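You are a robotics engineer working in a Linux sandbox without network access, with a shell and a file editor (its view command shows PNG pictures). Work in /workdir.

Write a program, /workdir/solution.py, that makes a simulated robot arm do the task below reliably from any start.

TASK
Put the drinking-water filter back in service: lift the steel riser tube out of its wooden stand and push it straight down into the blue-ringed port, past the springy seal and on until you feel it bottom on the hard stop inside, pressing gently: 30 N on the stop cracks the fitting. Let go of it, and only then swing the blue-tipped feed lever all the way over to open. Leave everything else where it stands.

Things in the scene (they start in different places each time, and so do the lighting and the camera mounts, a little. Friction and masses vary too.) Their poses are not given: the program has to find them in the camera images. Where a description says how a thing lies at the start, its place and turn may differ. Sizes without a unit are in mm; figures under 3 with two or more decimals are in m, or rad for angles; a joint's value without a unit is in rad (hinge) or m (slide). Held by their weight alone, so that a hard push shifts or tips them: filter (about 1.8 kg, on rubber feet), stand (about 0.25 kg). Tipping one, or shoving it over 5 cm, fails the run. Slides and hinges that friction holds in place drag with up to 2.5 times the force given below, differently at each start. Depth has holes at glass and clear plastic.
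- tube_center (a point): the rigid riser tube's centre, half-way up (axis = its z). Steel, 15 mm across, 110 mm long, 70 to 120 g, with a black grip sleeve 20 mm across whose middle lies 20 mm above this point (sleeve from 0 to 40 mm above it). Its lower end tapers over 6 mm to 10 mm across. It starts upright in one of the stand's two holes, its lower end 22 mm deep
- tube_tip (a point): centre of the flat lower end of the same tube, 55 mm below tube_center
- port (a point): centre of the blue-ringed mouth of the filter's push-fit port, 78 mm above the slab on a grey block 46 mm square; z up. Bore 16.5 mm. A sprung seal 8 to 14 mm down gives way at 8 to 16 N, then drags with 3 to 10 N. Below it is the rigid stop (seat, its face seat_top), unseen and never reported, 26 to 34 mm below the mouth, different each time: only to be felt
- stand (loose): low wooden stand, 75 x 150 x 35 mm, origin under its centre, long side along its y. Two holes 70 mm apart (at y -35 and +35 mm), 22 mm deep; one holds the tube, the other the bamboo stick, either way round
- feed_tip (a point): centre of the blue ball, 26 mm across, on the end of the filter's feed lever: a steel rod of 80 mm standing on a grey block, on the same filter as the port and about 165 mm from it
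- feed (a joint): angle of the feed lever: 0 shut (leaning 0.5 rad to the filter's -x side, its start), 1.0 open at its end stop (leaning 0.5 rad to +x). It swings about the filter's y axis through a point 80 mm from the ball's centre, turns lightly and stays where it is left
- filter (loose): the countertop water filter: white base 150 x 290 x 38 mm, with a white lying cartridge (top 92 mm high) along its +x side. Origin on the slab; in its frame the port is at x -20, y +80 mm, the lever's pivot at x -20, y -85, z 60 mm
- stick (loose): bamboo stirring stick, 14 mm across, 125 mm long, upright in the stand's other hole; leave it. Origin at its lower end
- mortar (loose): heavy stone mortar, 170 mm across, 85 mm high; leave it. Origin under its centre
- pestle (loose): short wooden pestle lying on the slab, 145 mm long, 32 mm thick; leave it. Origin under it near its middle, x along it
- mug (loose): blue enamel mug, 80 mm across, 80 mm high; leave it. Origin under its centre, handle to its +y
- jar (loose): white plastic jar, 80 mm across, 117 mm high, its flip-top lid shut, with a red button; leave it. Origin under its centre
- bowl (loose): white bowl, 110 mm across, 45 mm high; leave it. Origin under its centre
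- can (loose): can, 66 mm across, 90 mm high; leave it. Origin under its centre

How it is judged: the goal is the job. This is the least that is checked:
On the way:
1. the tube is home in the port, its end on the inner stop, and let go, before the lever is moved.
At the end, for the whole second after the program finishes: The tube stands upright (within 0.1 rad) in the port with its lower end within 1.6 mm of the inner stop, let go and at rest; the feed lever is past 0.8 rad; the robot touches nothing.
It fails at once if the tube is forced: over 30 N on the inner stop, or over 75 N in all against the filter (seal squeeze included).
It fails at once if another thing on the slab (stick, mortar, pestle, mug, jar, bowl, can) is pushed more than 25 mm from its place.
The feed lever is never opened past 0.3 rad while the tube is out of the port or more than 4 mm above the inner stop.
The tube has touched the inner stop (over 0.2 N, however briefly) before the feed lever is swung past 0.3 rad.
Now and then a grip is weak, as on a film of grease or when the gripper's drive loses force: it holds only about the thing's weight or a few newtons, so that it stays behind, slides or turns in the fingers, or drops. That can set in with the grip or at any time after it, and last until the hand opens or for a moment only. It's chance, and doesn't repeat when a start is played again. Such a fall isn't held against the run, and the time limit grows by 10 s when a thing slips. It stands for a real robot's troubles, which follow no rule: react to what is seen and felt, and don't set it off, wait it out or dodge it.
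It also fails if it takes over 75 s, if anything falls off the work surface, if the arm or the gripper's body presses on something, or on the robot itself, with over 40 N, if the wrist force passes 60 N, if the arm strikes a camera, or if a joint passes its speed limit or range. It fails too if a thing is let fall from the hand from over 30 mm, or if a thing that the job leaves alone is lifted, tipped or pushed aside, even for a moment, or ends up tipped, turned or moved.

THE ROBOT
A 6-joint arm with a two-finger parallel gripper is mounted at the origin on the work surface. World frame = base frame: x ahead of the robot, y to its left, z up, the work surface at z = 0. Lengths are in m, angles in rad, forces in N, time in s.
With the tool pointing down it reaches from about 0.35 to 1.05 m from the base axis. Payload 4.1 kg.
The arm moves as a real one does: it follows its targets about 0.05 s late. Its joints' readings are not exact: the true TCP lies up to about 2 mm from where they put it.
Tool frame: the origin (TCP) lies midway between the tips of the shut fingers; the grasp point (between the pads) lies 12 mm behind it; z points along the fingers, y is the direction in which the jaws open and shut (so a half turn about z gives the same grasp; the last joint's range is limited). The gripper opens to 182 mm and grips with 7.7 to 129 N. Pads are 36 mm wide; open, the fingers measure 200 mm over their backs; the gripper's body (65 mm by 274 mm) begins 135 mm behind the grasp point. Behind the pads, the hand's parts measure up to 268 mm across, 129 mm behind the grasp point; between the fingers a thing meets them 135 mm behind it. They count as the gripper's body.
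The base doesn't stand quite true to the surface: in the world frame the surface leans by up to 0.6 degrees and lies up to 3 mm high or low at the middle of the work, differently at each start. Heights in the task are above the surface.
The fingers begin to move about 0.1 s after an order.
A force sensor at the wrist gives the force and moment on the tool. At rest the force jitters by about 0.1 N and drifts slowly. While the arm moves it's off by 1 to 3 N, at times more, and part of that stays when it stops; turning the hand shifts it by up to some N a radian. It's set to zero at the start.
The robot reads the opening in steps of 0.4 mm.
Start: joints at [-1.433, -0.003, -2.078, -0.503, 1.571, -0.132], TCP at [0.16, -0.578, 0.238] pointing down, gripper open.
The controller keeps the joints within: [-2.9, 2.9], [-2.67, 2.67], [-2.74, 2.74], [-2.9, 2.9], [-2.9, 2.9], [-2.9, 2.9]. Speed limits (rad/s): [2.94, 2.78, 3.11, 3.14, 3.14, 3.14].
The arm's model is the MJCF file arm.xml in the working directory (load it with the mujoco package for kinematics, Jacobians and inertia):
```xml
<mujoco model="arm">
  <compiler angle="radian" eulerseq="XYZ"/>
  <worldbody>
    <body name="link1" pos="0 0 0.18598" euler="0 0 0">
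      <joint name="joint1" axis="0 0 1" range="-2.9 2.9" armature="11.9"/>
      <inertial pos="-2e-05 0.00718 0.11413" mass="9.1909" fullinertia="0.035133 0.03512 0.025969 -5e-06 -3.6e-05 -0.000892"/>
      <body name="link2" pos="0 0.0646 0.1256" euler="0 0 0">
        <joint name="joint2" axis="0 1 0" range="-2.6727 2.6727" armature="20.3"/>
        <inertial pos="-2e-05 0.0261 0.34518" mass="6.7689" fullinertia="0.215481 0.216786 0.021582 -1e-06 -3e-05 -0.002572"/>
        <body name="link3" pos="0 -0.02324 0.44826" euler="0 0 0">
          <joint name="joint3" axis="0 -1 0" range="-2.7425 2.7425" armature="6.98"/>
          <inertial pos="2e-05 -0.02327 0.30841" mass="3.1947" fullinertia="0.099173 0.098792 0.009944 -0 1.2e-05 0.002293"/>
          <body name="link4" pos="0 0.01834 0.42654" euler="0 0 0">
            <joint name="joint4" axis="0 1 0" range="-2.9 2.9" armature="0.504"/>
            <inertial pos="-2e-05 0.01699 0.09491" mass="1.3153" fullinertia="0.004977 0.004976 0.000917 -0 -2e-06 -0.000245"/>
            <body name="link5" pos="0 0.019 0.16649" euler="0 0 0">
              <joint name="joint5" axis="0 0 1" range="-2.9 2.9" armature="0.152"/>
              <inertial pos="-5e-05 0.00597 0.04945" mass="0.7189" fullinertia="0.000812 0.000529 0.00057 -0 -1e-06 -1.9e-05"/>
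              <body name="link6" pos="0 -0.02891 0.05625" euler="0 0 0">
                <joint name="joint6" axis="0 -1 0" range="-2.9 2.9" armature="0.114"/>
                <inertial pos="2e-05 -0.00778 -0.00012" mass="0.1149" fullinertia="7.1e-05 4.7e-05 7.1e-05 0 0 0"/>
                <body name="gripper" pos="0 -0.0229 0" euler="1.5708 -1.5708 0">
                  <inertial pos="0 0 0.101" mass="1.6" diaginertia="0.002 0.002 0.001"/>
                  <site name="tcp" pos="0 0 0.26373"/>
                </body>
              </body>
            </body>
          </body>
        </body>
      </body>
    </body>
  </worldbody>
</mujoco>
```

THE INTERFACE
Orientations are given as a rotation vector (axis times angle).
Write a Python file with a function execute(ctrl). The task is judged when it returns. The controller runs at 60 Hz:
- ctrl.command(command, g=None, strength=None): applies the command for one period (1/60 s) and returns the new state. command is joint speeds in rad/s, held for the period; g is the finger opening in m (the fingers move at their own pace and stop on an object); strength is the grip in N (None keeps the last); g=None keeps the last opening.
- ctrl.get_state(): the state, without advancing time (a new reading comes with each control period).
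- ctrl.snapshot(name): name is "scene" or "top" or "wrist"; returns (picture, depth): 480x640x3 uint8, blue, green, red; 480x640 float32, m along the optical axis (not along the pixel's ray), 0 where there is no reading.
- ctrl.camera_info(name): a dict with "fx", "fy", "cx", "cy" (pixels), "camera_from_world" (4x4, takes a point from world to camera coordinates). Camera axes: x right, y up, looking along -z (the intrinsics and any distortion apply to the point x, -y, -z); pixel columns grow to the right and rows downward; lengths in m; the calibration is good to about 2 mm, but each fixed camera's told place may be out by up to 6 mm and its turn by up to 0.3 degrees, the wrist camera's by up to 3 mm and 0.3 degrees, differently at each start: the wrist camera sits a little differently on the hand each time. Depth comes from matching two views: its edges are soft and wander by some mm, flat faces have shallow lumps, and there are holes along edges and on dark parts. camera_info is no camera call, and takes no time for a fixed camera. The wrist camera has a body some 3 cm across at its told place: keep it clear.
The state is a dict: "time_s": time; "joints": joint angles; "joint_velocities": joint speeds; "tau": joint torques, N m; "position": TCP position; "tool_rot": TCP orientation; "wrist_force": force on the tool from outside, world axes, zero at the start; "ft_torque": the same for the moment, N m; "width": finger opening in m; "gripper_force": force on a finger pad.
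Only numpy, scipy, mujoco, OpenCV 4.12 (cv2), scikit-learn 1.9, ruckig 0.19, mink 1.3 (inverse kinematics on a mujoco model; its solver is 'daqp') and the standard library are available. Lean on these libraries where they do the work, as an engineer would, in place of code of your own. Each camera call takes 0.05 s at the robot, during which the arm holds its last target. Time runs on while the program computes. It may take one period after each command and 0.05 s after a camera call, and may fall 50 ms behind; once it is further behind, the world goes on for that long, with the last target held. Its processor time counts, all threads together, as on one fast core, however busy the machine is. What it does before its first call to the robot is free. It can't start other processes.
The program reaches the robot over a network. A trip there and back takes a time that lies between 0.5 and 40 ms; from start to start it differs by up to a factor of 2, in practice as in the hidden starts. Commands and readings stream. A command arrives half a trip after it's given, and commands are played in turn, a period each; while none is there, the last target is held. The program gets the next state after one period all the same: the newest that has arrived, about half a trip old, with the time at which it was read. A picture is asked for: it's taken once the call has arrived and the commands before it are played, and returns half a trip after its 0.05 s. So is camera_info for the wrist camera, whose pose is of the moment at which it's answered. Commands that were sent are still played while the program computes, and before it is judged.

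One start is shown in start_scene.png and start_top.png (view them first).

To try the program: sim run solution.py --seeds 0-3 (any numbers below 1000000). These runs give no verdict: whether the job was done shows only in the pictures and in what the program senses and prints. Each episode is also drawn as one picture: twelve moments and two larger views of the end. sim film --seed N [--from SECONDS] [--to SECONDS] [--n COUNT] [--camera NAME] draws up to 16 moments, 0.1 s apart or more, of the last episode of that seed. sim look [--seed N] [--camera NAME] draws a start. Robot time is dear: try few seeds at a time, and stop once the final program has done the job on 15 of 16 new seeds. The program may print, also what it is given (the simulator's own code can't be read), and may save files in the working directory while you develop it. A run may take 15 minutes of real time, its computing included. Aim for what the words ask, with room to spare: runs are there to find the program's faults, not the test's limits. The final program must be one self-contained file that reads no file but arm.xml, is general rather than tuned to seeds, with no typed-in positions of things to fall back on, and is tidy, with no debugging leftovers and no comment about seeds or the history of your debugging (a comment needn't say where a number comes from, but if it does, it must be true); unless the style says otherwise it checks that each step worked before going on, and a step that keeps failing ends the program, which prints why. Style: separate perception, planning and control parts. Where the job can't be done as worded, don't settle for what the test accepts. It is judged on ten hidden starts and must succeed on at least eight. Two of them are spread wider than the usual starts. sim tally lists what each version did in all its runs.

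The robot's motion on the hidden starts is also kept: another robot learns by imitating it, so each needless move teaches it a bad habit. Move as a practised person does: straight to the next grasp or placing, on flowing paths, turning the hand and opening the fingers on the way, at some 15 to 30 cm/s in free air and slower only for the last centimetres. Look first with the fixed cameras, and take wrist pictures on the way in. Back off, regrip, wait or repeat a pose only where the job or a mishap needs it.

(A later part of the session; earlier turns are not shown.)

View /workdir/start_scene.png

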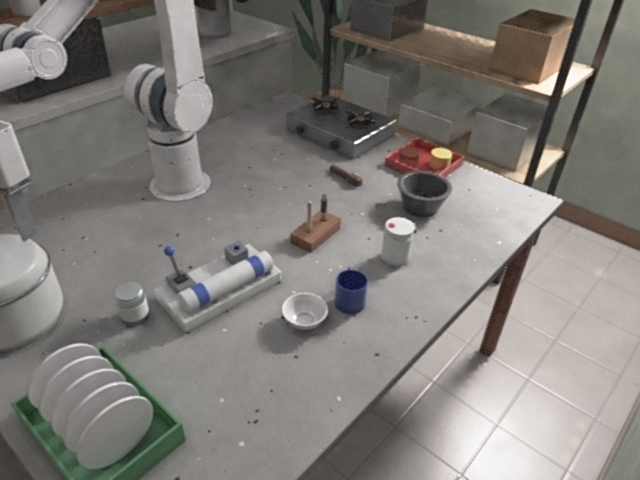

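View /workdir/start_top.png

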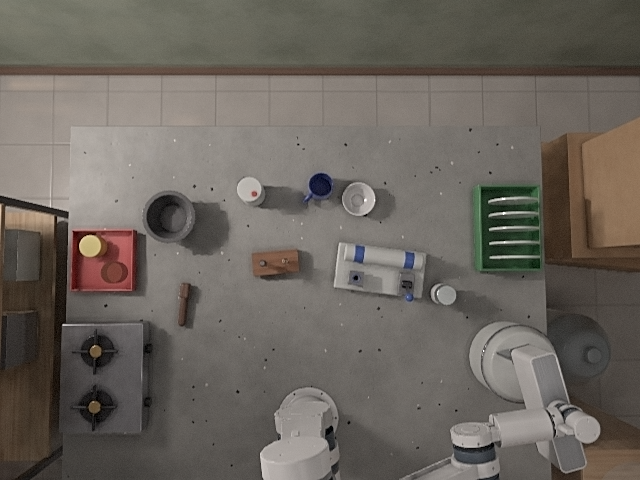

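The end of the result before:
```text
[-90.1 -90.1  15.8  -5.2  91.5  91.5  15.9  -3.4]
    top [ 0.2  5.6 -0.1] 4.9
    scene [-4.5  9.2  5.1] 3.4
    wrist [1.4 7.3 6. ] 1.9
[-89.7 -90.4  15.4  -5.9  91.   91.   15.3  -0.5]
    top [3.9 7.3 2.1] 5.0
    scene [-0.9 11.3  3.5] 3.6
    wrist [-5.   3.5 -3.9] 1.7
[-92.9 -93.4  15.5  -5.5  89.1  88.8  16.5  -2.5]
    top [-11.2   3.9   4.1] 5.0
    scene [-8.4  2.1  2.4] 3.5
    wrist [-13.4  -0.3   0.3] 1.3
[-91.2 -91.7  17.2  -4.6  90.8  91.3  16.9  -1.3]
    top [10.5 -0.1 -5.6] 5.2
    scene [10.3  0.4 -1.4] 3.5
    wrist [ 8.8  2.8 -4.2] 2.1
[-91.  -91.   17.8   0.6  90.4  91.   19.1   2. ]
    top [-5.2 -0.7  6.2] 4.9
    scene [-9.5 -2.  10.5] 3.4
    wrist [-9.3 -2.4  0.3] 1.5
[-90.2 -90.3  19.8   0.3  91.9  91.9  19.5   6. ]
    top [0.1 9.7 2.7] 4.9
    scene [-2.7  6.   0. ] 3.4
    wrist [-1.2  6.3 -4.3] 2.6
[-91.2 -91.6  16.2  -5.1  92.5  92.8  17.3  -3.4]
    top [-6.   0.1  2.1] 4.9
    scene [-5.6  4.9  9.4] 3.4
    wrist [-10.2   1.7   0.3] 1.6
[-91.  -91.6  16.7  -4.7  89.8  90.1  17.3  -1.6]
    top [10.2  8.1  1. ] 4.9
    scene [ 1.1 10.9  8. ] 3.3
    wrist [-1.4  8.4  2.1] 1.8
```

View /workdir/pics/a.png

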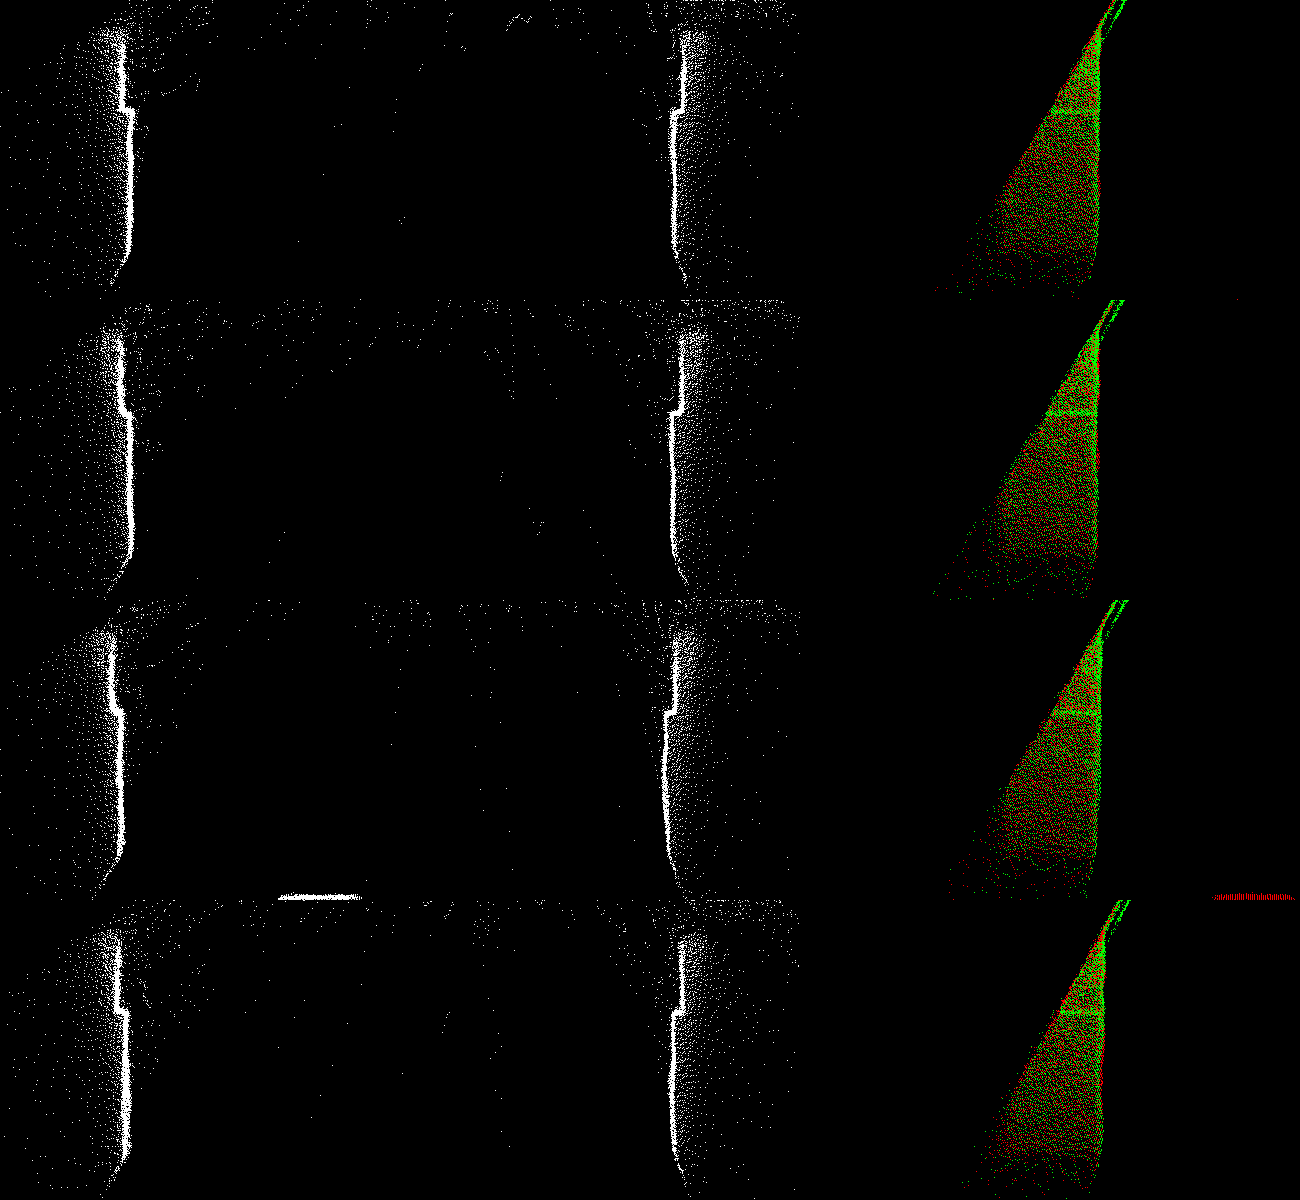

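```bash
cd /workdir; cat > dev/base.py <<'E'
import cv2
import mink
import mujoco
import numpy as np
from ruckig import InputParameter, Ruckig, Trajectory
from scipy.spatial.transform import Rotation
cv2.setNumThreads(1)
DT=1/60
UP=np.array([0,0,1.])
def rot_z(a): return Rotation.from_rotvec([0,0,a]).as_matrix()
class View:
    def __init__(self,image,depth,info,world_from_camera):
        self.image,self.depth=image,depth
        self.f=np.array([info['fx'],-info['fy']]);self.c=np.array([info['cx'],info['cy']])
        self.rot,self.eye=world_from_camera[:3,:3],world_from_camera[:3,3]
    def project(self,p):
        q=(np.asarray(p)-self.eye)@self.rot
        return self.c+self.f*q[...,:2]/-q[...,2:]
    def rays(self,uv):
        xy=(np.asarray(uv)-self.c)/self.f
        return np.concatenate([xy,-np.ones_like(xy[...,:1])],-1)@self.rot.T
    def cloud(self,step=1):
        v,u=np.nonzero(self.depth[::step,::step]);v*=step;u*=step
        return self.eye+self.rays(np.c_[u,v])*self.depth[v,u,None],self.image[v,u]
    def sample(self,p):
        uv=self.project(p).astype(np.float32)
        uv=uv.reshape(-1,uv.shape[-2],2)
        return cv2.remap(self.image,uv,None,cv2.INTER_LINEAR).astype(np.float32)
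CELL=.005;X0,X1,Y0,Y1=0.1,1.05,-.65,.65
def fit_plane(P):
    P=P[(abs(P[:,2])<.025)&(P[:,0]>.2)&(P[:,0]<.9)&(abs(P[:,1])<.5)]
    for _ in range(3):
        A=np.c_[P[:,:2],np.ones(len(P))];c=np.linalg.lstsq(A,P[:,2],rcond=None)[0];e=A@c-P[:,2];P=P[abs(e)<2.5*e.std()]
    return c
def maps(view):
    P,C=view.cloud();c=fit_plane(P[::7])
    h=P[:,2]-P[:,:2]@c[:2]-c[2]
    shape=(round((X1-X0)/CELL),round((Y1-Y0)/CELL))
    ij=np.floor((P[:,:2]-[X0,Y0])/CELL).astype(int)
    ok=(ij>=0).all(1)&(ij<shape).all(1)&(h>-.03)&(h<.3)
    k=np.ravel_multi_index(ij[ok].T,shape);C=C[ok].astype(float)
    n=np.bincount(k,minlength=np.prod(shape))
    def mean(x):
        s=np.bincount(k,x,len(n)).reshape(shape).astype(np.float32);m=n.reshape(shape).astype(np.float32)
        return np.where(m>0,s/np.maximum(m,1),cv2.blur(s,(5,5))/np.maximum(cv2.blur(m,(5,5)),1e-3)).astype(np.float32)
    return c,mean(h[ok]),mean((C[:,2]-C[:,0])/(C.sum(1)+30))
def filter_h(x,y):
    h=np.where((abs(x)<.075)&(abs(y)<.145),.038,0)
    h=np.where((abs(x-.042)<.026)&(abs(y)<.125),.085,h)
    h=np.where((abs(x+.02)<.023)&(abs(y-.08)<.023),.078,h)
    h=np.where((abs(x+.02)<.033)&(abs(y+.085)<.025),.062,h)
    return h
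def stand_h(x,y): return ((abs(x)<.0375)&(abs(y)<.075))*1.
def match(m,model,reach,yaws):
    n=int(reach/CELL);g=np.arange(-n,n+1)*CELL;X,Y=np.meshgrid(g,g,indexing='ij')
    best=(-9,)
    for a in yaws:
        t=cv2.blur(model(np.cos(a)*X+np.sin(a)*Y,-np.sin(a)*X+np.cos(a)*Y).astype(np.float32),(3,3))
        r=cv2.matchTemplate(m,t,cv2.TM_CCOEFF)/np.linalg.norm(t-t.mean())
        _,s,_,(j,i)=cv2.minMaxLoc(r)
        if s>best[0]:best=(s,np.array([X0,Y0])+(np.array([i,j])+n+.5)*CELL,a)
    return best
def survey(top):
    c,H,W=maps(top)
    Hc=np.clip(H,0,.09)
    f=match(Hc,filter_h,.17,np.arange(-1.2,1.2,.05))
    wood=(np.clip((W-np.median(W))/.12,0,1)*(abs(H-.035)<.018)).astype(np.float32)
    s=match(wood,stand_h,.1,np.arange(-np.pi/2,np.pi/2,.05))
    sc=[]
    for sg in (-1,1):
        p=np.r_[s[1],0]+rot_z(s[2])@[0,sg*.035,0];p[2]=p[:2]@c[:2]+c[2]
        g=np.linspace(-.008,.008,7);pts=p+np.stack(np.meshgrid(g,g,np.linspace(.07,.123,6)),-1).reshape(1,-1,3)
        C=top.sample(pts)[0];w=(C[:,2]-C[:,0])/(C.sum(1)+30)
        sc.append((np.percentile(w,20),p))
    return c,f,s,sc,H,wood
class Arm:
    def __init__(self,ctrl):
        self.ctrl=ctrl
        self.model=mujoco.MjModel.from_xml_path('arm.xml');self.cfg=mink.Configuration(self.model)
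        self.task=mink.FrameTask('tcp','site',1.,.5)
        self.limits=[mink.ConfigurationLimit(self.model),mink.VelocityLimit(self.model,{f'joint{i}':2.2 for i in range(1,7)})]
        self.state=ctrl.get_state();self.cfg.update(self.state['joints'])
        T=self.cfg.get_transform_frame_to_world('tcp','site').as_matrix();self.pos,self.rot=T[:3,3],T[:3,:3]
        self.log=[]
    def step(self,pos,rot,g=None,strength=None):
        self.pos,self.rot=pos,rot
        self.task.set_target(mink.SE3.from_rotation_and_translation(mink.SO3.from_matrix(rot),pos))
        v=mink.solve_ik(self.cfg,[self.task],DT,'daqp',damping=1e-6,limits=self.limits)
        self.cfg.integrate_inplace(v,DT)
        self.state=self.ctrl.command(v,g,strength)
        self.log.append(dict(self.state,cmd=pos.copy(),q=self.cfg.q.copy()))
    def move(self,legs,g=None):
        for p,r in path(self.pos,self.rot,legs): self.step(p,r,g)
def profile(length,speed):
    i=InputParameter(1);i.current_position=[0.];i.target_position=[max(length,1e-5)];i.max_velocity=[speed];i.max_acceleration=[.9];i.max_jerk=[6.]
    t=Trajectory(1);Ruckig(1).calculate(i,t)
    return np.array([t.at_time(min(k*DT,t.duration))[0][0] for k in range(1,int(t.duration/DT)+2)])/max(length,1e-5)
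def path(pos,rot,legs):
    parts=[];start=0;p,r=pos,rot
    for q,s,speed,blend in legs:
        turn=Rotation.from_matrix(s@r.T).as_rotvec();L=max(np.linalg.norm(q-p),.2*np.linalg.norm(turn))
        u=profile(L,speed);parts.append((start,u,q-p,turn));start+=int(np.sum((1-u)*L>blend));p,r=q,s
    n=max(a+len(u) for a,u,_,_ in parts);P=np.tile(pos,(n,1));Q=Rotation.from_matrix(rot)
    for a,u,d,t in parts:
        u=np.r_[np.zeros(a),u,np.ones(n-a-len(u))][:,None];P=P+u*d;Q=Rotation.from_rotvec(u*t)*Q
    return list(zip(P,Q.as_matrix()))
def down(yaw): return rot_z(yaw)@np.diag([1.,-1,-1])
E
cat > dev/t1.py <<'E'
import sys,pickle,glob,time;sys.path.insert(0,'dev')
from base import *
ims=[]
for f in sorted(glob.glob('data/g*')):
    o=pickle.load(open(f,'rb'));im,d,info=o['top'];top=View(im,d,info,np.linalg.inv(info['camera_from_world']))
    t=time.process_time();c,fl,s,sc,H,wood=survey(top);print(round(time.process_time()-t,3),fl,s,[round(float(x[0]),3) for x in sc])
    im=cv2.resize(im,None,fx=2,fy=2,interpolation=cv2.INTER_CUBIC)
    def mark(p,col): cv2.circle(im,tuple(np.round(top.project(p)*2+.5).astype(int)),2,col,-1)
    for q in ([-.02,.08,.078],[-.0584,-.085,.130],[.075,.145,.038],[-.075,-.145,.038],[-.075,.145,.038]): mark(np.r_[fl[1],fl[1]@c[:2]+c[2]]+rot_z(fl[2])@q,(0,255,0))
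    mark(min(sc,key=lambda x:x[0])[1]+[0,0,.123],(0,255,0))
    ims.append(im[300:700,260:1000])
cv2.imwrite('pics/a.png',np.vstack([np.hstack(ims[i:i+2]) for i in range(0,8,2)]))
E
OMP_NUM_THREADS=1 python dev/t1.py
```

View /workdir/pics/a.png

```text
0.173 (1.8886770009994507, array([ 0.5075, -0.2725]), np.float64(-0.29999999999999916)) (14.666558265686035, array([0.4375, 0.3075]), np.float64(0.6292036732051054)) [0.143, 0.046]
0.133 (1.8441778421401978, array([ 0.6175, -0.1075]), np.float64(-0.2499999999999991)) (15.340673446655273, array([0.4025, 0.2525]), np.float64(-0.17079632679489531)) [0.129, 0.068]
0.154 (1.8214741945266724, array([ 0.5925, -0.1725]), np.float64(0.25000000000000133)) (15.201590538024902, array([0.3875, 0.2575]), np.float64(0.2792036732051051)) [0.055, 0.12]
0.145 (1.8962197303771973, array([ 0.5175, -0.2175]), np.float64(1.1102230246251565e-15)) (12.679359436035156, array([0.4575, 0.0875]), np.float64(-0.2707963267948954)) [0.125, 0.048]
0.151 (1.8535860776901245, array([ 0.6675, -0.1475]), np.float64(-0.2499999999999991)) (12.371021270751953, array([0.4825, 0.2325]), np.float64(-0.5207963267948956)) [0.057, 0.129]
0.143 (1.7174872159957886, array([ 0.6375, -0.1675]), np.float64(-0.14999999999999902)) (12.863688468933105, array([0.3375, 0.2775]), np.float64(-0.3707963267948955)) [0.109, 0.066]
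0.138 (1.8601235151290894, array([ 0.5825, -0.1075]), np.float64(-0.09999999999999898)) (13.483577728271484, array([0.6125, 0.1775]), np.float64(-0.6207963267948957)) [0.113, 0.061]
0.15 (1.9408568143844604, array([ 0.5675, -0.2325]), np.float64(-0.14999999999999902)) (12.148063659667969, array([0.4875, 0.3025]), np.float64(0.2792036732051051)) [0.046, 0.134]
```

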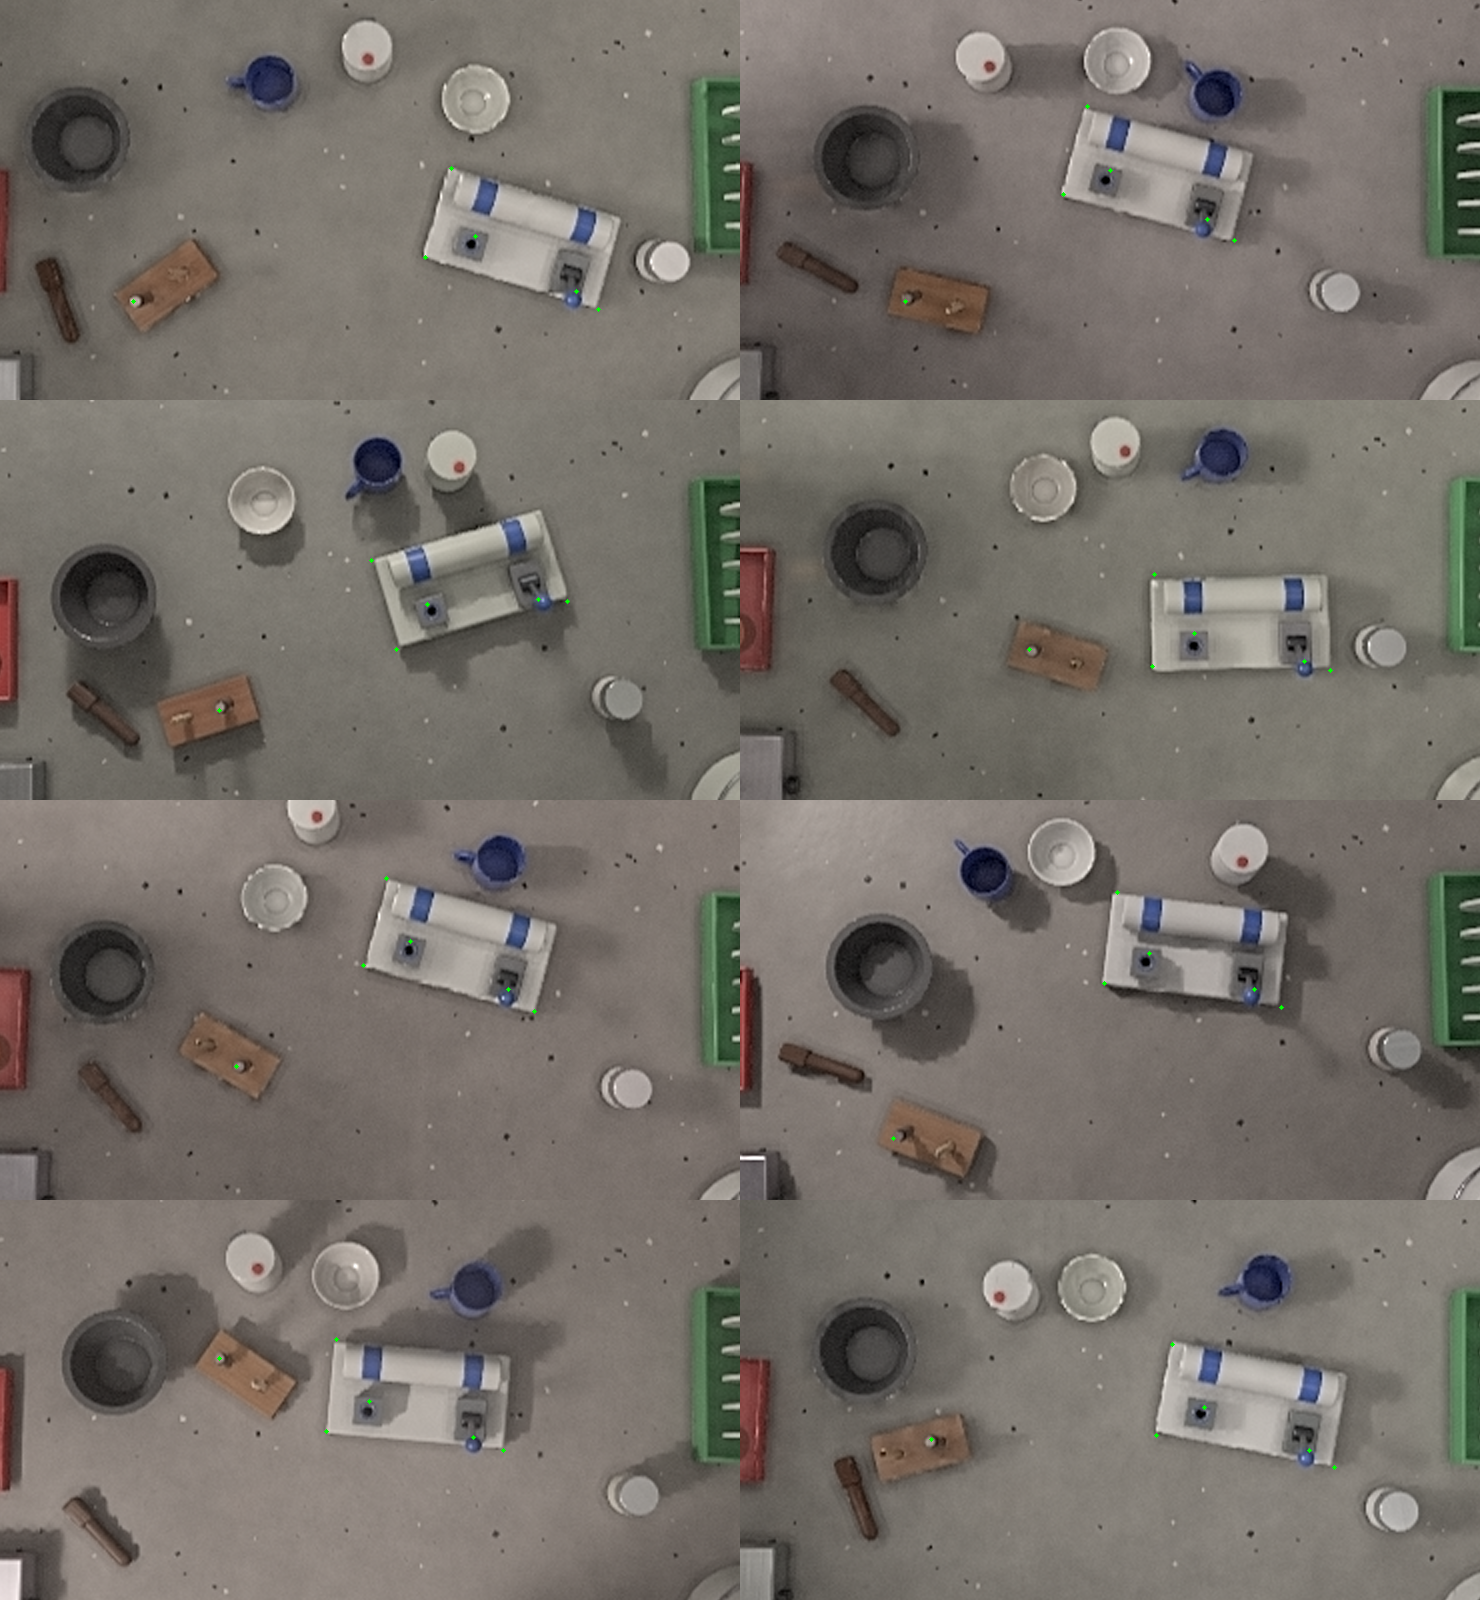

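```bash
cd /workdir; cp dev/base.py dev/ex1.py; cat >> dev/ex1.py <<'E'
import pickle,time
def execute(ctrl):
    arm=Arm(ctrl);shots={}
    def shot(k,n='wrist'):
        t0=ctrl.get_state()['time_s'];im,d=ctrl.snapshot(n);s=ctrl.get_state();info=ctrl.camera_info(n);shots[k]=(im,d,info,s,t0)
        return View(im,d,info,np.linalg.inv(info['camera_from_world']))
    top=shot('top','top');shot('w0')
    c,f,s,sc,H,_=survey(top)
    hole=min(sc,key=lambda x:x[0])[1]
    F=np.r_[f[1],f[1]@c[:2]+c[2]]+rot_z(f[2])@[-.0125,0,0]
    port=F+rot_z(f[2])@[-.02,.08,.078];ball=F+rot_z(f[2])@[-.0584,-.085,.13]
    r=down(s[2]-np.pi/2);r2=down(f[2]-np.pi/2)
    arm.move([(np.array([.36,-.4,.26]),arm.rot,.28,.1),(hole+[0,0,.17],r,.28,0)],.06);shot('h1')
    for _ in range(20):arm.step(arm.pos,arm.rot)
    shot('h2')
    arm.move([(hole+[0,0,.145]-.03*r[:,0],r,.2,0)]);shot('h3')
    arm.move([(hole+[0,0,.145],r,.2,0),(hole+[0,0,.076],r,.15,0)]);shot('h4')
    arm.move([(hole+[0,0,.17],r,.2,.02),(port+[0,0,.09]-.035*r2[:,0],r2,.28,0)]);shot('p1')
    arm.move([(port+[0,0,.075],r2,.1,0)]);shot('p2')
    arm.move([(ball+[0,0,.04],r2,.2,0)]);shot('b1')
    pickle.dump(dict(shots=shots,log=arm.log,hole=hole,port=port,ball=ball),open(f'/workdir/data/e1_{time.time_ns()%100000}.pkl','wb'))
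E
sim run dev/ex1.py --seeds 0-1; cat > dev/v4.py <<'E'
import pickle,glob,numpy as np,cv2
rows=[]
for f in sorted(glob.glob('data/e1*')):
    o=pickle.load(open(f,'rb'))
    a=[];b=[]
    for k in ('h2','h3','h4','p1','b1'):
        im,d,info,s,t0=o['shots'][k];print(k,t0,s['time_s'],s['width'],s['wrist_force'])
        z=cv2.applyColorMap(np.clip((d-.15)/.3*255,0,255).astype(np.uint8),cv2.COLORMAP_TURBO);z[d==0]=0
        a.append(cv2.resize(im[130:320,210:380],None,fx=2,fy=2,interpolation=cv2.INTER_CUBIC));b.append(cv2.resize(z[130:320,210:380],None,fx=2,fy=2,interpolation=cv2.INTER_NEAREST))
    rows+=[np.hstack(a),np.hstack(b)]
    L=o['log']
    for l in L[::15]: print(round(l['time_s'],3),np.round(l['cmd']*1000,1),np.round((l['position']-l['cmd'])*1000,2),np.round(l['wrist_force'],2),round(l['width'],4),np.round(l['joints'][5],2))
cv2.imwrite('pics/a.png',np.vstack(rows))
E
python dev/v4.py
```

View /workdir/pics/a.png

```text
seed 0: ran (12.87 s, 0.12 s of it while the program computed)
  peaks (forces smoothed over 0.04 s; joint_speed as a share of its limit): {'wrist_N': 2.56, 'joint_speed': 0.25}
seed 1: ran (11.76 s, 0.12 s of it while the program computed)
  peaks (forces smoothed over 0.04 s; joint_speed as a share of its limit): {'wrist_N': 2.54, 'joint_speed': 0.26}
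seed 0 drawn, picture: /workdir/pics/film_10_0.png
seed 1 drawn, picture: /workdir/pics/film_10_1.png
2 run
h2 4.575 4.6417 0.06014 [-0.12186395 -0.0280574  -0.05255437]
h3 5.2417 5.3 0.06014 [-0.25016286  0.27921743  0.00619153]
h4 6.625 6.6833 0.06014 [ 0.03929937 -0.04689152  0.07563281]
p1 9.4917 9.5583 0.06014 [ 0.27059801 -0.05183029 -0.22799645]
b1 11.5083 11.5667 0.06014 [0.36667195 0.21532298 0.07844748]
0.258 [ 159.9 -577.8  237.8] [-0.    0.02 -0.02] [-0.02  0.07 -0.  ] 0.182 -0.13
0.508 [ 172.8 -566.3  239.2] [ -9.39 -10.7    2.36] [-2.09 -1.36  0.21] 0.1529 -0.12
0.758 [ 219.6 -524.8  244.4] [-13.4 -14.6   2.5] [-1.69 -0.98  0.54] 0.0908 -0.04
1.008 [ 271.7 -478.5  250.2] [-12.09 -14.17   3.37] [ 0.36  0.28 -0.37] 0.0601 0.08
1.258 [ 324.3 -424.5  255. ] [-12.02 -19.55   3.93] [-0.63 -1.25  0.07] 0.0601 0.2
1.508 [ 362.  -341.6  252.4] [ -4.07 -23.46   5.89] [ 1.74  0.51 -0.23] 0.0601 0.33
1.758 [ 370.1 -269.9  244.4] [  0.45 -18.76   6.41] [-0.32  0.39 -0.69] 0.0601 0.42
2.008 [ 375.4 -200.6  236.1] [  0.4  -19.1    6.45] [ 0.36 -0.48  0.05] 0.0601 0.5
2.258 [ 380.8 -131.3  227.8] [  0.86 -18.91   6.58] [0.35 0.35 0.63] 0.0601 0.61
2.508 [386.1 -62.  219.5] [  0.84 -18.31   6.34] [-0.76 -0.7  -0.56] 0.0601 0.74
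2.758 [391.5   7.3 211.2] [ -0.53 -17.43   6.61] [ 0.63  1.05 -0.69] 0.0601 0.89
3.008 [396.9  76.6 202.9] [ -0.74 -17.11   6.35] [-1.06 -1.19  0.53] 0.0601 1.03
3.258 [402.2 145.9 194.6] [ -5.92 -17.55   0.15] [ 0.26  0.08 -0.09] 0.0601 1.17
3.508 [407.6 215.2 186.3] [ -5.47 -18.06   0.82] [ 0.36  0.26 -0.76] 0.0601 1.29
3.758 [412.9 284.4 178. ] [ -5.42 -18.56   0.98] [ 0.26 -0.23  0.57] 0.0601 1.39
4.008 [416.6 331.3 172.4] [-4.64 -7.98 -0.63] [-0.4   1.96 -0.69] 0.0601 1.46
4.325 [416.9 335.8 171.8] [-1.22 -0.13  0.46] [-0.29 -0.04 -0.2 ] 0.0601 1.47
4.575 [416.9 335.8 171.8] [-0.1   0.53  1.27] [-0.21  0.04 -0.04] 0.0601 1.47
4.892 [410.8 344.2 163.2] [ 7.82 -3.62  8.76] [ 0.45 -1.38  0.76] 0.0601 1.48
5.142 [399.6 359.6 147.3] [ 2.68 -0.16  2.39] [-2.07  0.4  -2.6 ] 0.0601 1.52
5.458 [401.2 357.3 146.8] [-2.54  3.92 -1.17] [-0.11  0.   -0.03] 0.0601 1.53
5.708 [415.2 338.2 146.8] [-4.44  6.6   0.09] [ 0.37 -1.07  0.49] 0.0601 1.49
5.958 [416.9 335.8 145.2] [ 0.99 -0.18  2.27] [-0.46  0.16 -0.49] 0.0601 1.47
6.208 [416.9 335.8 115.6] [ 3.36  1.18 15.09] [-0.72 -0.29  0.91] 0.0601 1.47
6.458 [416.9 335.8  81.9] [1.48 0.1  8.53] [-0.21 -0.02 -0.87] 0.0601 1.47
6.775 [416.9 335.8  78.4] [ 0.24 -0.63 -0.6 ] [-0.25  0.13  0.07] 0.0601 1.47
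7.025 [416.9 335.8 107.3] [ -5.13  -3.77 -17.66] [-0.73 -0.64 -2.13] 0.0601 1.47
7.275 [416.9 335.8 155.8] [ -2.32  -2.08 -12.91] [-0.43 -0.29 -0.17] 0.0601 1.47
7.525 [420.7 315.8 171.6] [-2.13 11.88  1.64] [-1.58  2.02 -0.49] 0.0601 1.47
7.775 [432.8 252.5 170.9] [-0.39 19.    3.  ] [-0.55  0.41 -0.29] 0.0601 1.47
8.025 [446.  183.8 170.1] [ 0.24 17.79  3.55] [-0.23  0.34 -0.93] 0.0601 1.46
8.275 [459.1 115.  169.3] [ 0.52 17.2   3.64] [ 0.27  0.15 -0.07] 0.0601 1.44
8.525 [472.3  46.3 168.5] [-0.27 16.62  3.88] [ 0.17  1.15 -0.42] 0.0601 1.43
8.775 [485.5 -22.5 167.7] [-8.32 17.57 -1.86] [ 1.38  0.03 -0.53] 0.0601 1.41
9.025 [498.6 -91.2 166.9] [-7.57 17.95 -1.35] [ 0.14 -0.23  0.97] 0.0601 1.41
9.275 [ 508.8 -144.7  166.3] [-5.73  9.52 -1.59] [ 0.4  -1.52 -0.  ] 0.0601 1.42
9.592 [ 510.4 -153.1  166.2] [-0.98 -0.24 -0.06] [ 0.35 -0.07 -0.01] 0.0601 1.43
9.842 [ 506.2 -166.6  160.1] [4.46 5.65 5.71] [0.44 0.95 0.69] 0.0601 1.42
10.092 [ 500.4 -185.4  151.7] [3.93 0.31 4.29] [ 0.38 -0.8  -0.19] 0.0601 1.37
10.408 [ 498.9 -188.5  151.4] [ 1.41  0.29 -0.14] [ 0.19 -0.08  0.15] 0.0601 1.37
10.658 [ 480.3 -220.4  155.1] [ 8.52 10.1  -0.84] [ 1.34 -0.24  0.5 ] 0.0601 1.31
10.908 [ 455.2 -263.3  160.1] [ 7.78  8.62 -0.09] [ 1.15 -0.69  0.08] 0.0601 1.22
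11.158 [ 430.1 -306.2  165.1] [ 3.96 11.68 -4.6 ] [-0.3   0.49 -0.31] 0.0601 1.12
11.408 [ 415.  -332.1  168.1] [-1.37  3.08 -2.93] [-0.35 -1.96 -0.61] 0.0601 1.05
h2 4.15 4.2 0.06014 [-0.05454292  0.03706858 -0.12832844]
h3 4.8083 4.8583 0.06014 [0.16544669 0.16556311 0.07084097]
h4 6.1833 6.2333 0.06014 [-0.16201396  0.13550037  0.03452637]
p1 8.4 8.4583 0.06014 [-0.16422992  0.33574841 -0.27724708]
b1 10.4 10.45 0.06014 [0.14472837 0.46237169 0.1025613 ]
0.242 [ 159.9 -577.8  237.8] [ 0.01  0.01 -0.  ] [0.01 0.07 0.03] 0.182 -0.13
0.492 [ 172.8 -566.3  239.2] [ -8.66 -10.35   2.75] [-1.84 -1.42  0.69] 0.1509 -0.12
0.742 [ 219.6 -524.8  244.4] [-11.62 -12.99   2.69] [-0.12  0.71 -1.19] 0.0889 -0.03
0.992 [ 271.7 -478.5  250.2] [-10.37 -12.6    3.52] [ 0.07 -0.25  0.21] 0.0601 0.08
1.242 [ 324.2 -424.4  254.9] [-10.19 -17.56   4.1 ] [-0.38 -1.4   0.08] 0.0601 0.21
1.492 [ 360.9 -341.6  251.5] [ -2.87 -20.51   5.88] [1.01 0.65 0.49] 0.0601 0.36
1.742 [ 367.7 -269.9  242.5] [  0.82 -16.46   6.28] [-0.78  0.31 -0.57] 0.0601 0.47
1.992 [ 371.9 -200.7  233.3] [  0.8  -16.79   6.32] [-0.23  0.18 -0.06] 0.0601 0.59
2.242 [ 376.  -131.4  224. ] [  1.29 -16.61   6.5 ] [ 1.24  0.7  -0.52] 0.0601 0.73
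2.492 [380.1 -62.2 214.7] [  1.22 -15.97   6.19] [0.54 0.47 0.12] 0.0601 0.9
2.742 [384.2   7.1 205.4] [ -0.09 -15.11   6.33] [-0.38 -0.41  1.71] 0.0601 1.07
2.992 [388.4  76.3 196.1] [  0.35 -14.79   6.91] [-0.44 -0.14  0.21] 0.0601 1.25
3.242 [392.5 145.6 186.8] [ -5.43 -15.2    0.09] [-0.21  0.51 -1.54] 0.0601 1.43
3.492 [396.2 207.3 178.5] [ -5.04 -10.92  -0.36] [ 0.01  0.97 -0.81] 0.0601 1.58
3.742 [397.1 223.9 176.3] [-2.64 -0.34 -0.87] [ 0.41  0.98 -0.19] 0.0601 1.63
4.05 [397.1 223.9 176.3] [-0.24  0.52  1.19] [-0.11  0.22  0.04] 0.0601 1.63
4.358 [396.4 226.3 174.1] [ 1.44 -1.63  2.72] [-0.24 -0.06  0.3 ] 0.0601 1.63
4.608 [390.4 247.5 155.8] [ 8.58 -3.01 10.14] [0.84 0.37 0.63] 0.0601 1.68
4.917 [388.9 252.6 151.3] [ 1.15  0.94 -0.03] [0.18 0.07 0.1 ] 0.0601 1.7
5.167 [393.9 235.3 151.3] [-2.61  9.99  0.58] [-0.48  0.79  0.15] 0.0601 1.67
5.417 [397.1 223.9 151.3] [2.12 0.3  2.13] [ 0.35 -0.78 -0.04] 0.0601 1.63
5.667 [397.1 223.9 134.9] [ 2.26  0.12 11.51] [ 0.41 -0.15  1.84] 0.0601 1.63
5.917 [397.1 223.9  97.7] [ 0.25 -0.6   8.96] [-0.51  0.5  -0.51] 0.0601 1.63
6.167 [397.1 223.9  82.3] [-2.05 -1.43 -1.93] [-0.29 -0.1  -1.48] 0.0601 1.63
6.467 [397.1 223.9  94.4] [-3.   -1.75 -9.69] [-0.31 -0.03 -2.36] 0.0601 1.63
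6.717 [397.1 223.9 141.7] [ -3.72  -2.   -13.61] [-0.68 -1.23  0.85] 0.0601 1.63
6.967 [399.7 218.3 174.9] [-2.65  4.09 -2.  ] [-1.16  1.86  2.25] 0.0601 1.63
7.217 [421.  172.3 175.2] [-6.86 14.49  1.02] [ 0.05  1.38 -0.64] 0.0601 1.54
7.467 [450.3 108.8 174. ] [-10.76  13.22  -1.57] [ 0.45 -0.43  0.84] 0.0601 1.39
7.717 [479.7  45.3 172.7] [-10.39  13.77  -1.32] [0.16 0.06 0.43] 0.0601 1.26
7.967 [509.  -18.2 171.4] [-10.28  14.2   -1.3 ] [0.48 0.74 0.25] 0.0601 1.14
8.217 [530.1 -63.8 170.5] [-5.91  5.91 -1.49] [ 0.68 -0.7  -1.01] 0.0601 1.06
8.525 [532.6 -69.4 170.3] [-0.79 -0.05  0.03] [-0.17  0.25 -0.11] 0.0601 1.04
8.775 [536.8 -85.8 163. ] [-0.21  5.54  3.86] [0.3  0.32 0.36] 0.0601 1.02
9.025 [ 541.1 -102.7  155.5] [-0.22  0.23 -0.21] [ 0.24 -1.31 -0.72] 0.0601 0.99
9.333 [ 541.3 -107.6  155.9] [-0.05  2.99 -1.36] [-0.38  1.31 -0.47] 0.0601 0.99
9.583 [ 542.2 -148.9  160. ] [3.36 9.33 3.79] [-0.14  1.11  1.25] 0.0601 0.93
9.833 [ 543.3 -198.6  165. ] [2.9  7.58 3.73] [ 0.33 -0.08  0.34] 0.0601 0.85
10.083 [ 544.3 -248.1  170. ] [1.7  7.48 2.41] [ 0.9   0.09 -0.04] 0.0601 0.77
10.333 [ 544.8 -272.2  172.4] [ 0.82 -2.1   1.19] [ 0.33 -1.49  0.08] 0.0601 0.73
```

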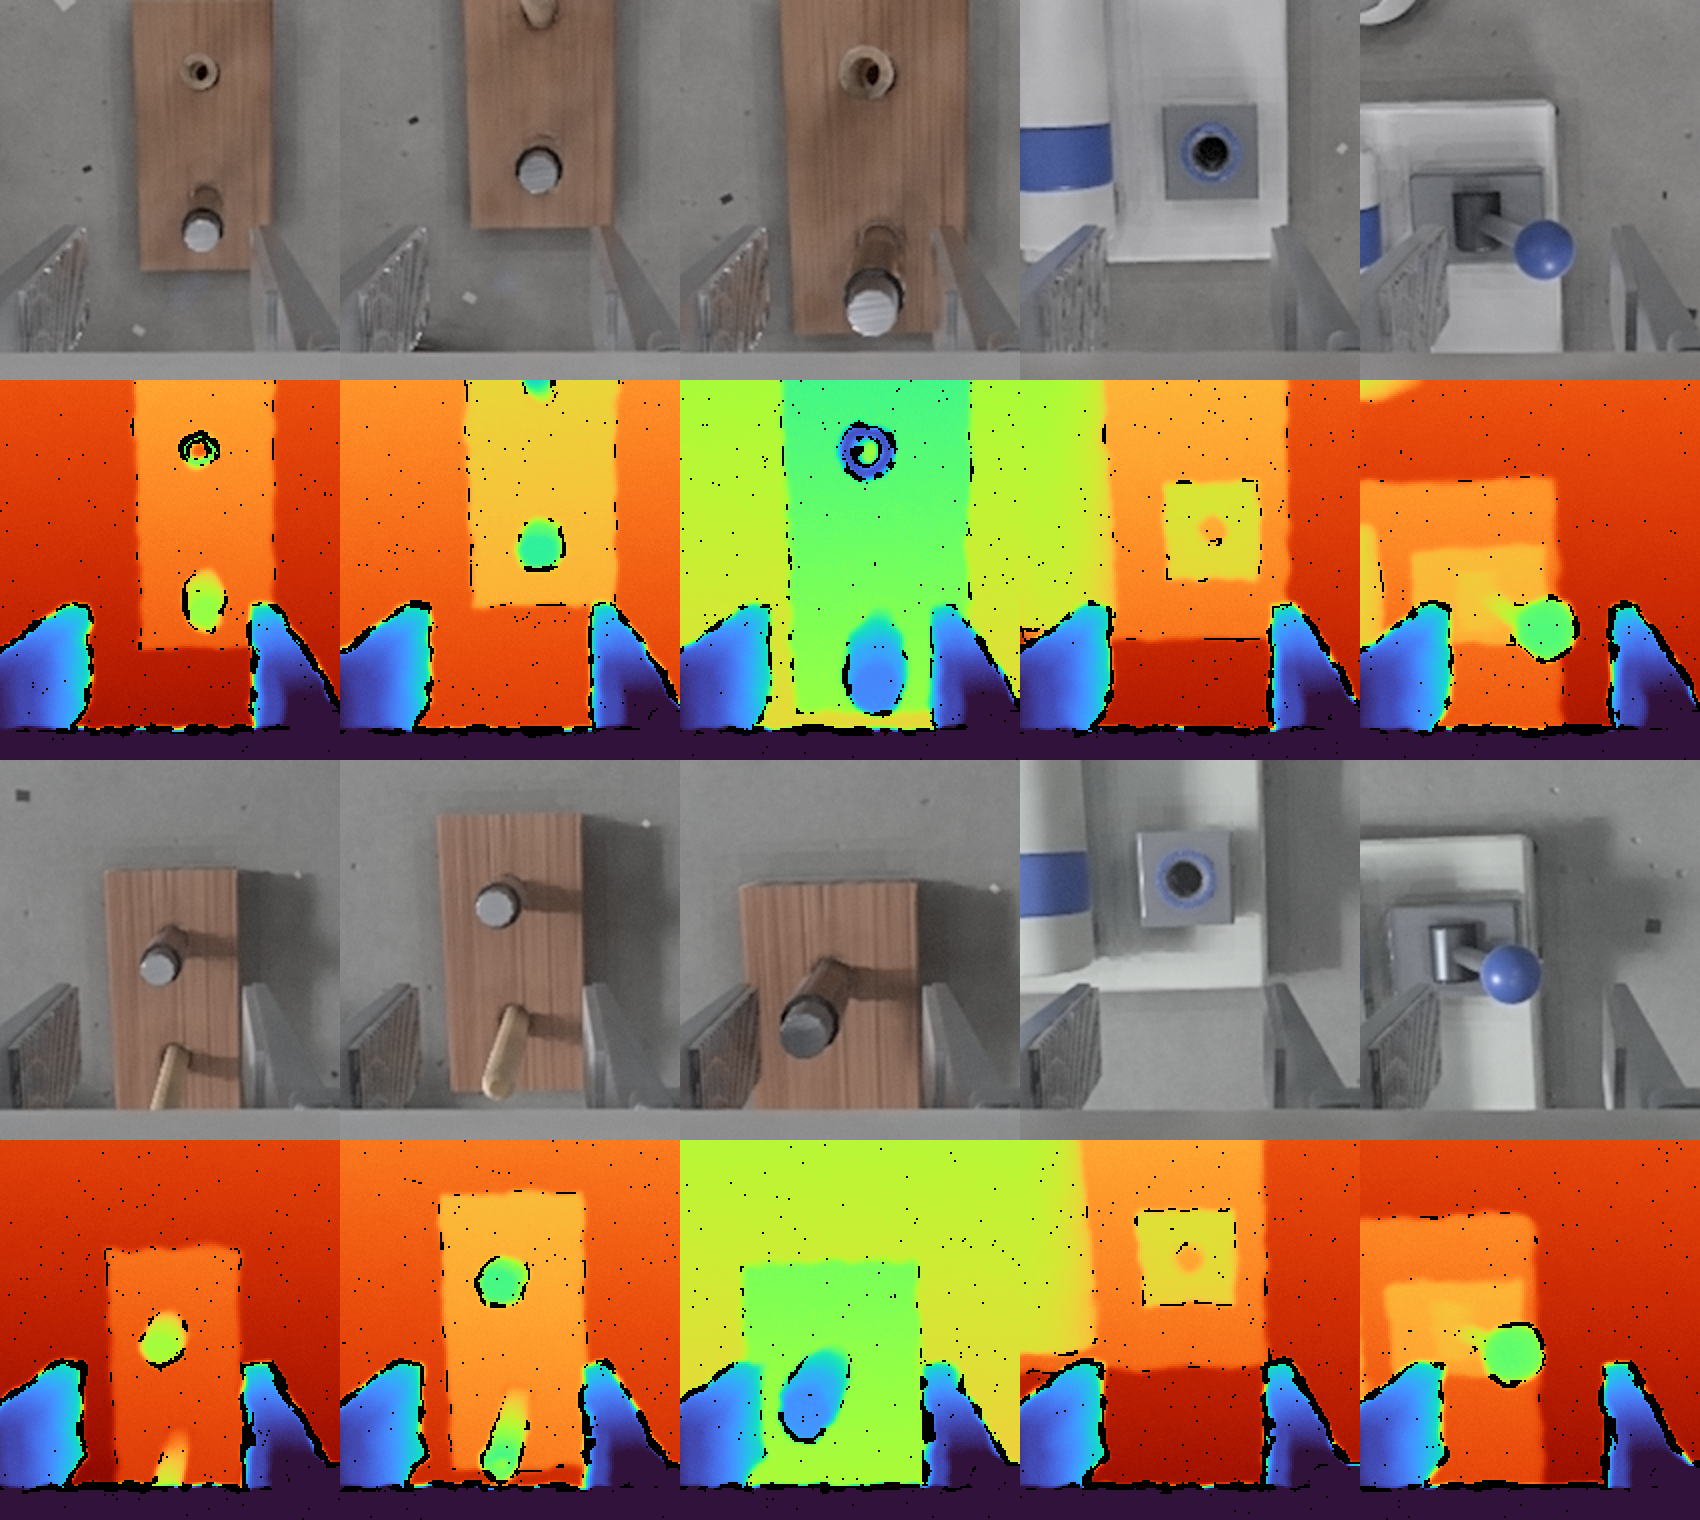

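```bash
cd /workdir; python -c "import matplotlib" ; cat > dev/plot.py <<'E'
import numpy as np,cv2
COL=[(200,0,0),(0,150,0),(0,0,220),(0,150,200),(180,0,180),(0,0,0)]
def panel(t,ys,title,W=1600,H=230,lim=None):
    c=np.full((H,W,3),255,np.uint8);ys=[np.asarray(y,float) for y in ys]
    lo,hi=lim or (min(y.min() for y in ys),max(y.max() for y in ys));hi+=1e-9
    X=lambda t_:(60+(np.asarray(t_)-t[0])/(t[-1]-t[0])*(W-70));Y=lambda y:H-15-(y-lo)/(hi-lo)*(H-30)
    st=10**np.floor(np.log10((hi-lo)/2));st*= 2 if (hi-lo)/st>10 else 1
    for v in np.arange(np.ceil(lo/st)*st,hi,st):
        cv2.line(c,(60,int(Y(v))),(W,int(Y(v))),(220,)*3 if abs(v)>1e-9 else (120,)*3);cv2.putText(c,f'{v:.4g}',(2,int(Y(v))+4),0,.4,(0,0,0))
    ts=1 if t[-1]-t[0]>8 else .5
    for v in np.arange(np.ceil(t[0]),t[-1],ts):
        cv2.line(c,(int(X(v)),0),(int(X(v)),H),(220,)*3);cv2.putText(c,f'{v:g}',(int(X(v)),H-2),0,.4,(0,0,0))
    for y,k in zip(ys,COL): cv2.polylines(c,[np.c_[X(t),Y(y)].astype(np.int32)],False,k,1,cv2.LINE_AA)
    cv2.putText(c,title,(70,14),0,.5,(0,0,0));return c
E
cat > dev/v5.py <<'E'
import pickle,glob,sys;sys.path.insert(0,'dev')
from plot import *
o=pickle.load(open(sorted(glob.glob('data/e1*'))[0],'rb'));L=o['log']
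t=np.array([l['time_s'] for l in L]);q=np.array([l['q'] for l in L]);j=np.array([l['joints'] for l in L]);tau=np.array([l['tau'] for l in L])
v=np.gradient(q,axis=0)*60
P=[]
for k in range(6):
    ql=np.interp(t-.066,t,q[:,k])
    P.append(panel(t,[(j[:,k]-ql)*1000,v[:,k]*20],f'j{k+1} err vs cmd delayed (mrad), v*20',lim=(-14,14)))
cv2.imwrite('pics/a.png',np.vstack(P))
print(np.round(np.diff(t[:60]),4))
E
python dev/v5.py
```

View /workdir/pics/a.png

```text
[0.0167 0.0167 0.0166 0.0167 0.0167 0.0166 0.0167 0.0167 0.0166 0.0167
 0.0167 0.0166 0.0167 0.0167 0.0166 0.0167 0.0167 0.0166 0.0167 0.0167
 0.0166 0.0167 0.0167 0.0166 0.0167 0.0167 0.0166 0.0167 0.0167 0.0166
 0.0167 0.0167 0.0166 0.0167 0.0167 0.0166 0.0167 0.0167 0.0166 0.0167
 0.0167 0.0166 0.0167 0.0167 0.0166 0.0167 0.0167 0.0166 0.0167 0.0167
 0.0166 0.0167 0.0167 0.0166 0.0167 0.0167 0.0166 0.0167 0.0167]
Traceback (most recent call last):
  File "<string>", line 1, in <module>
    import matplotlib
ModuleNotFoundError: No module named 'matplotlib'
```

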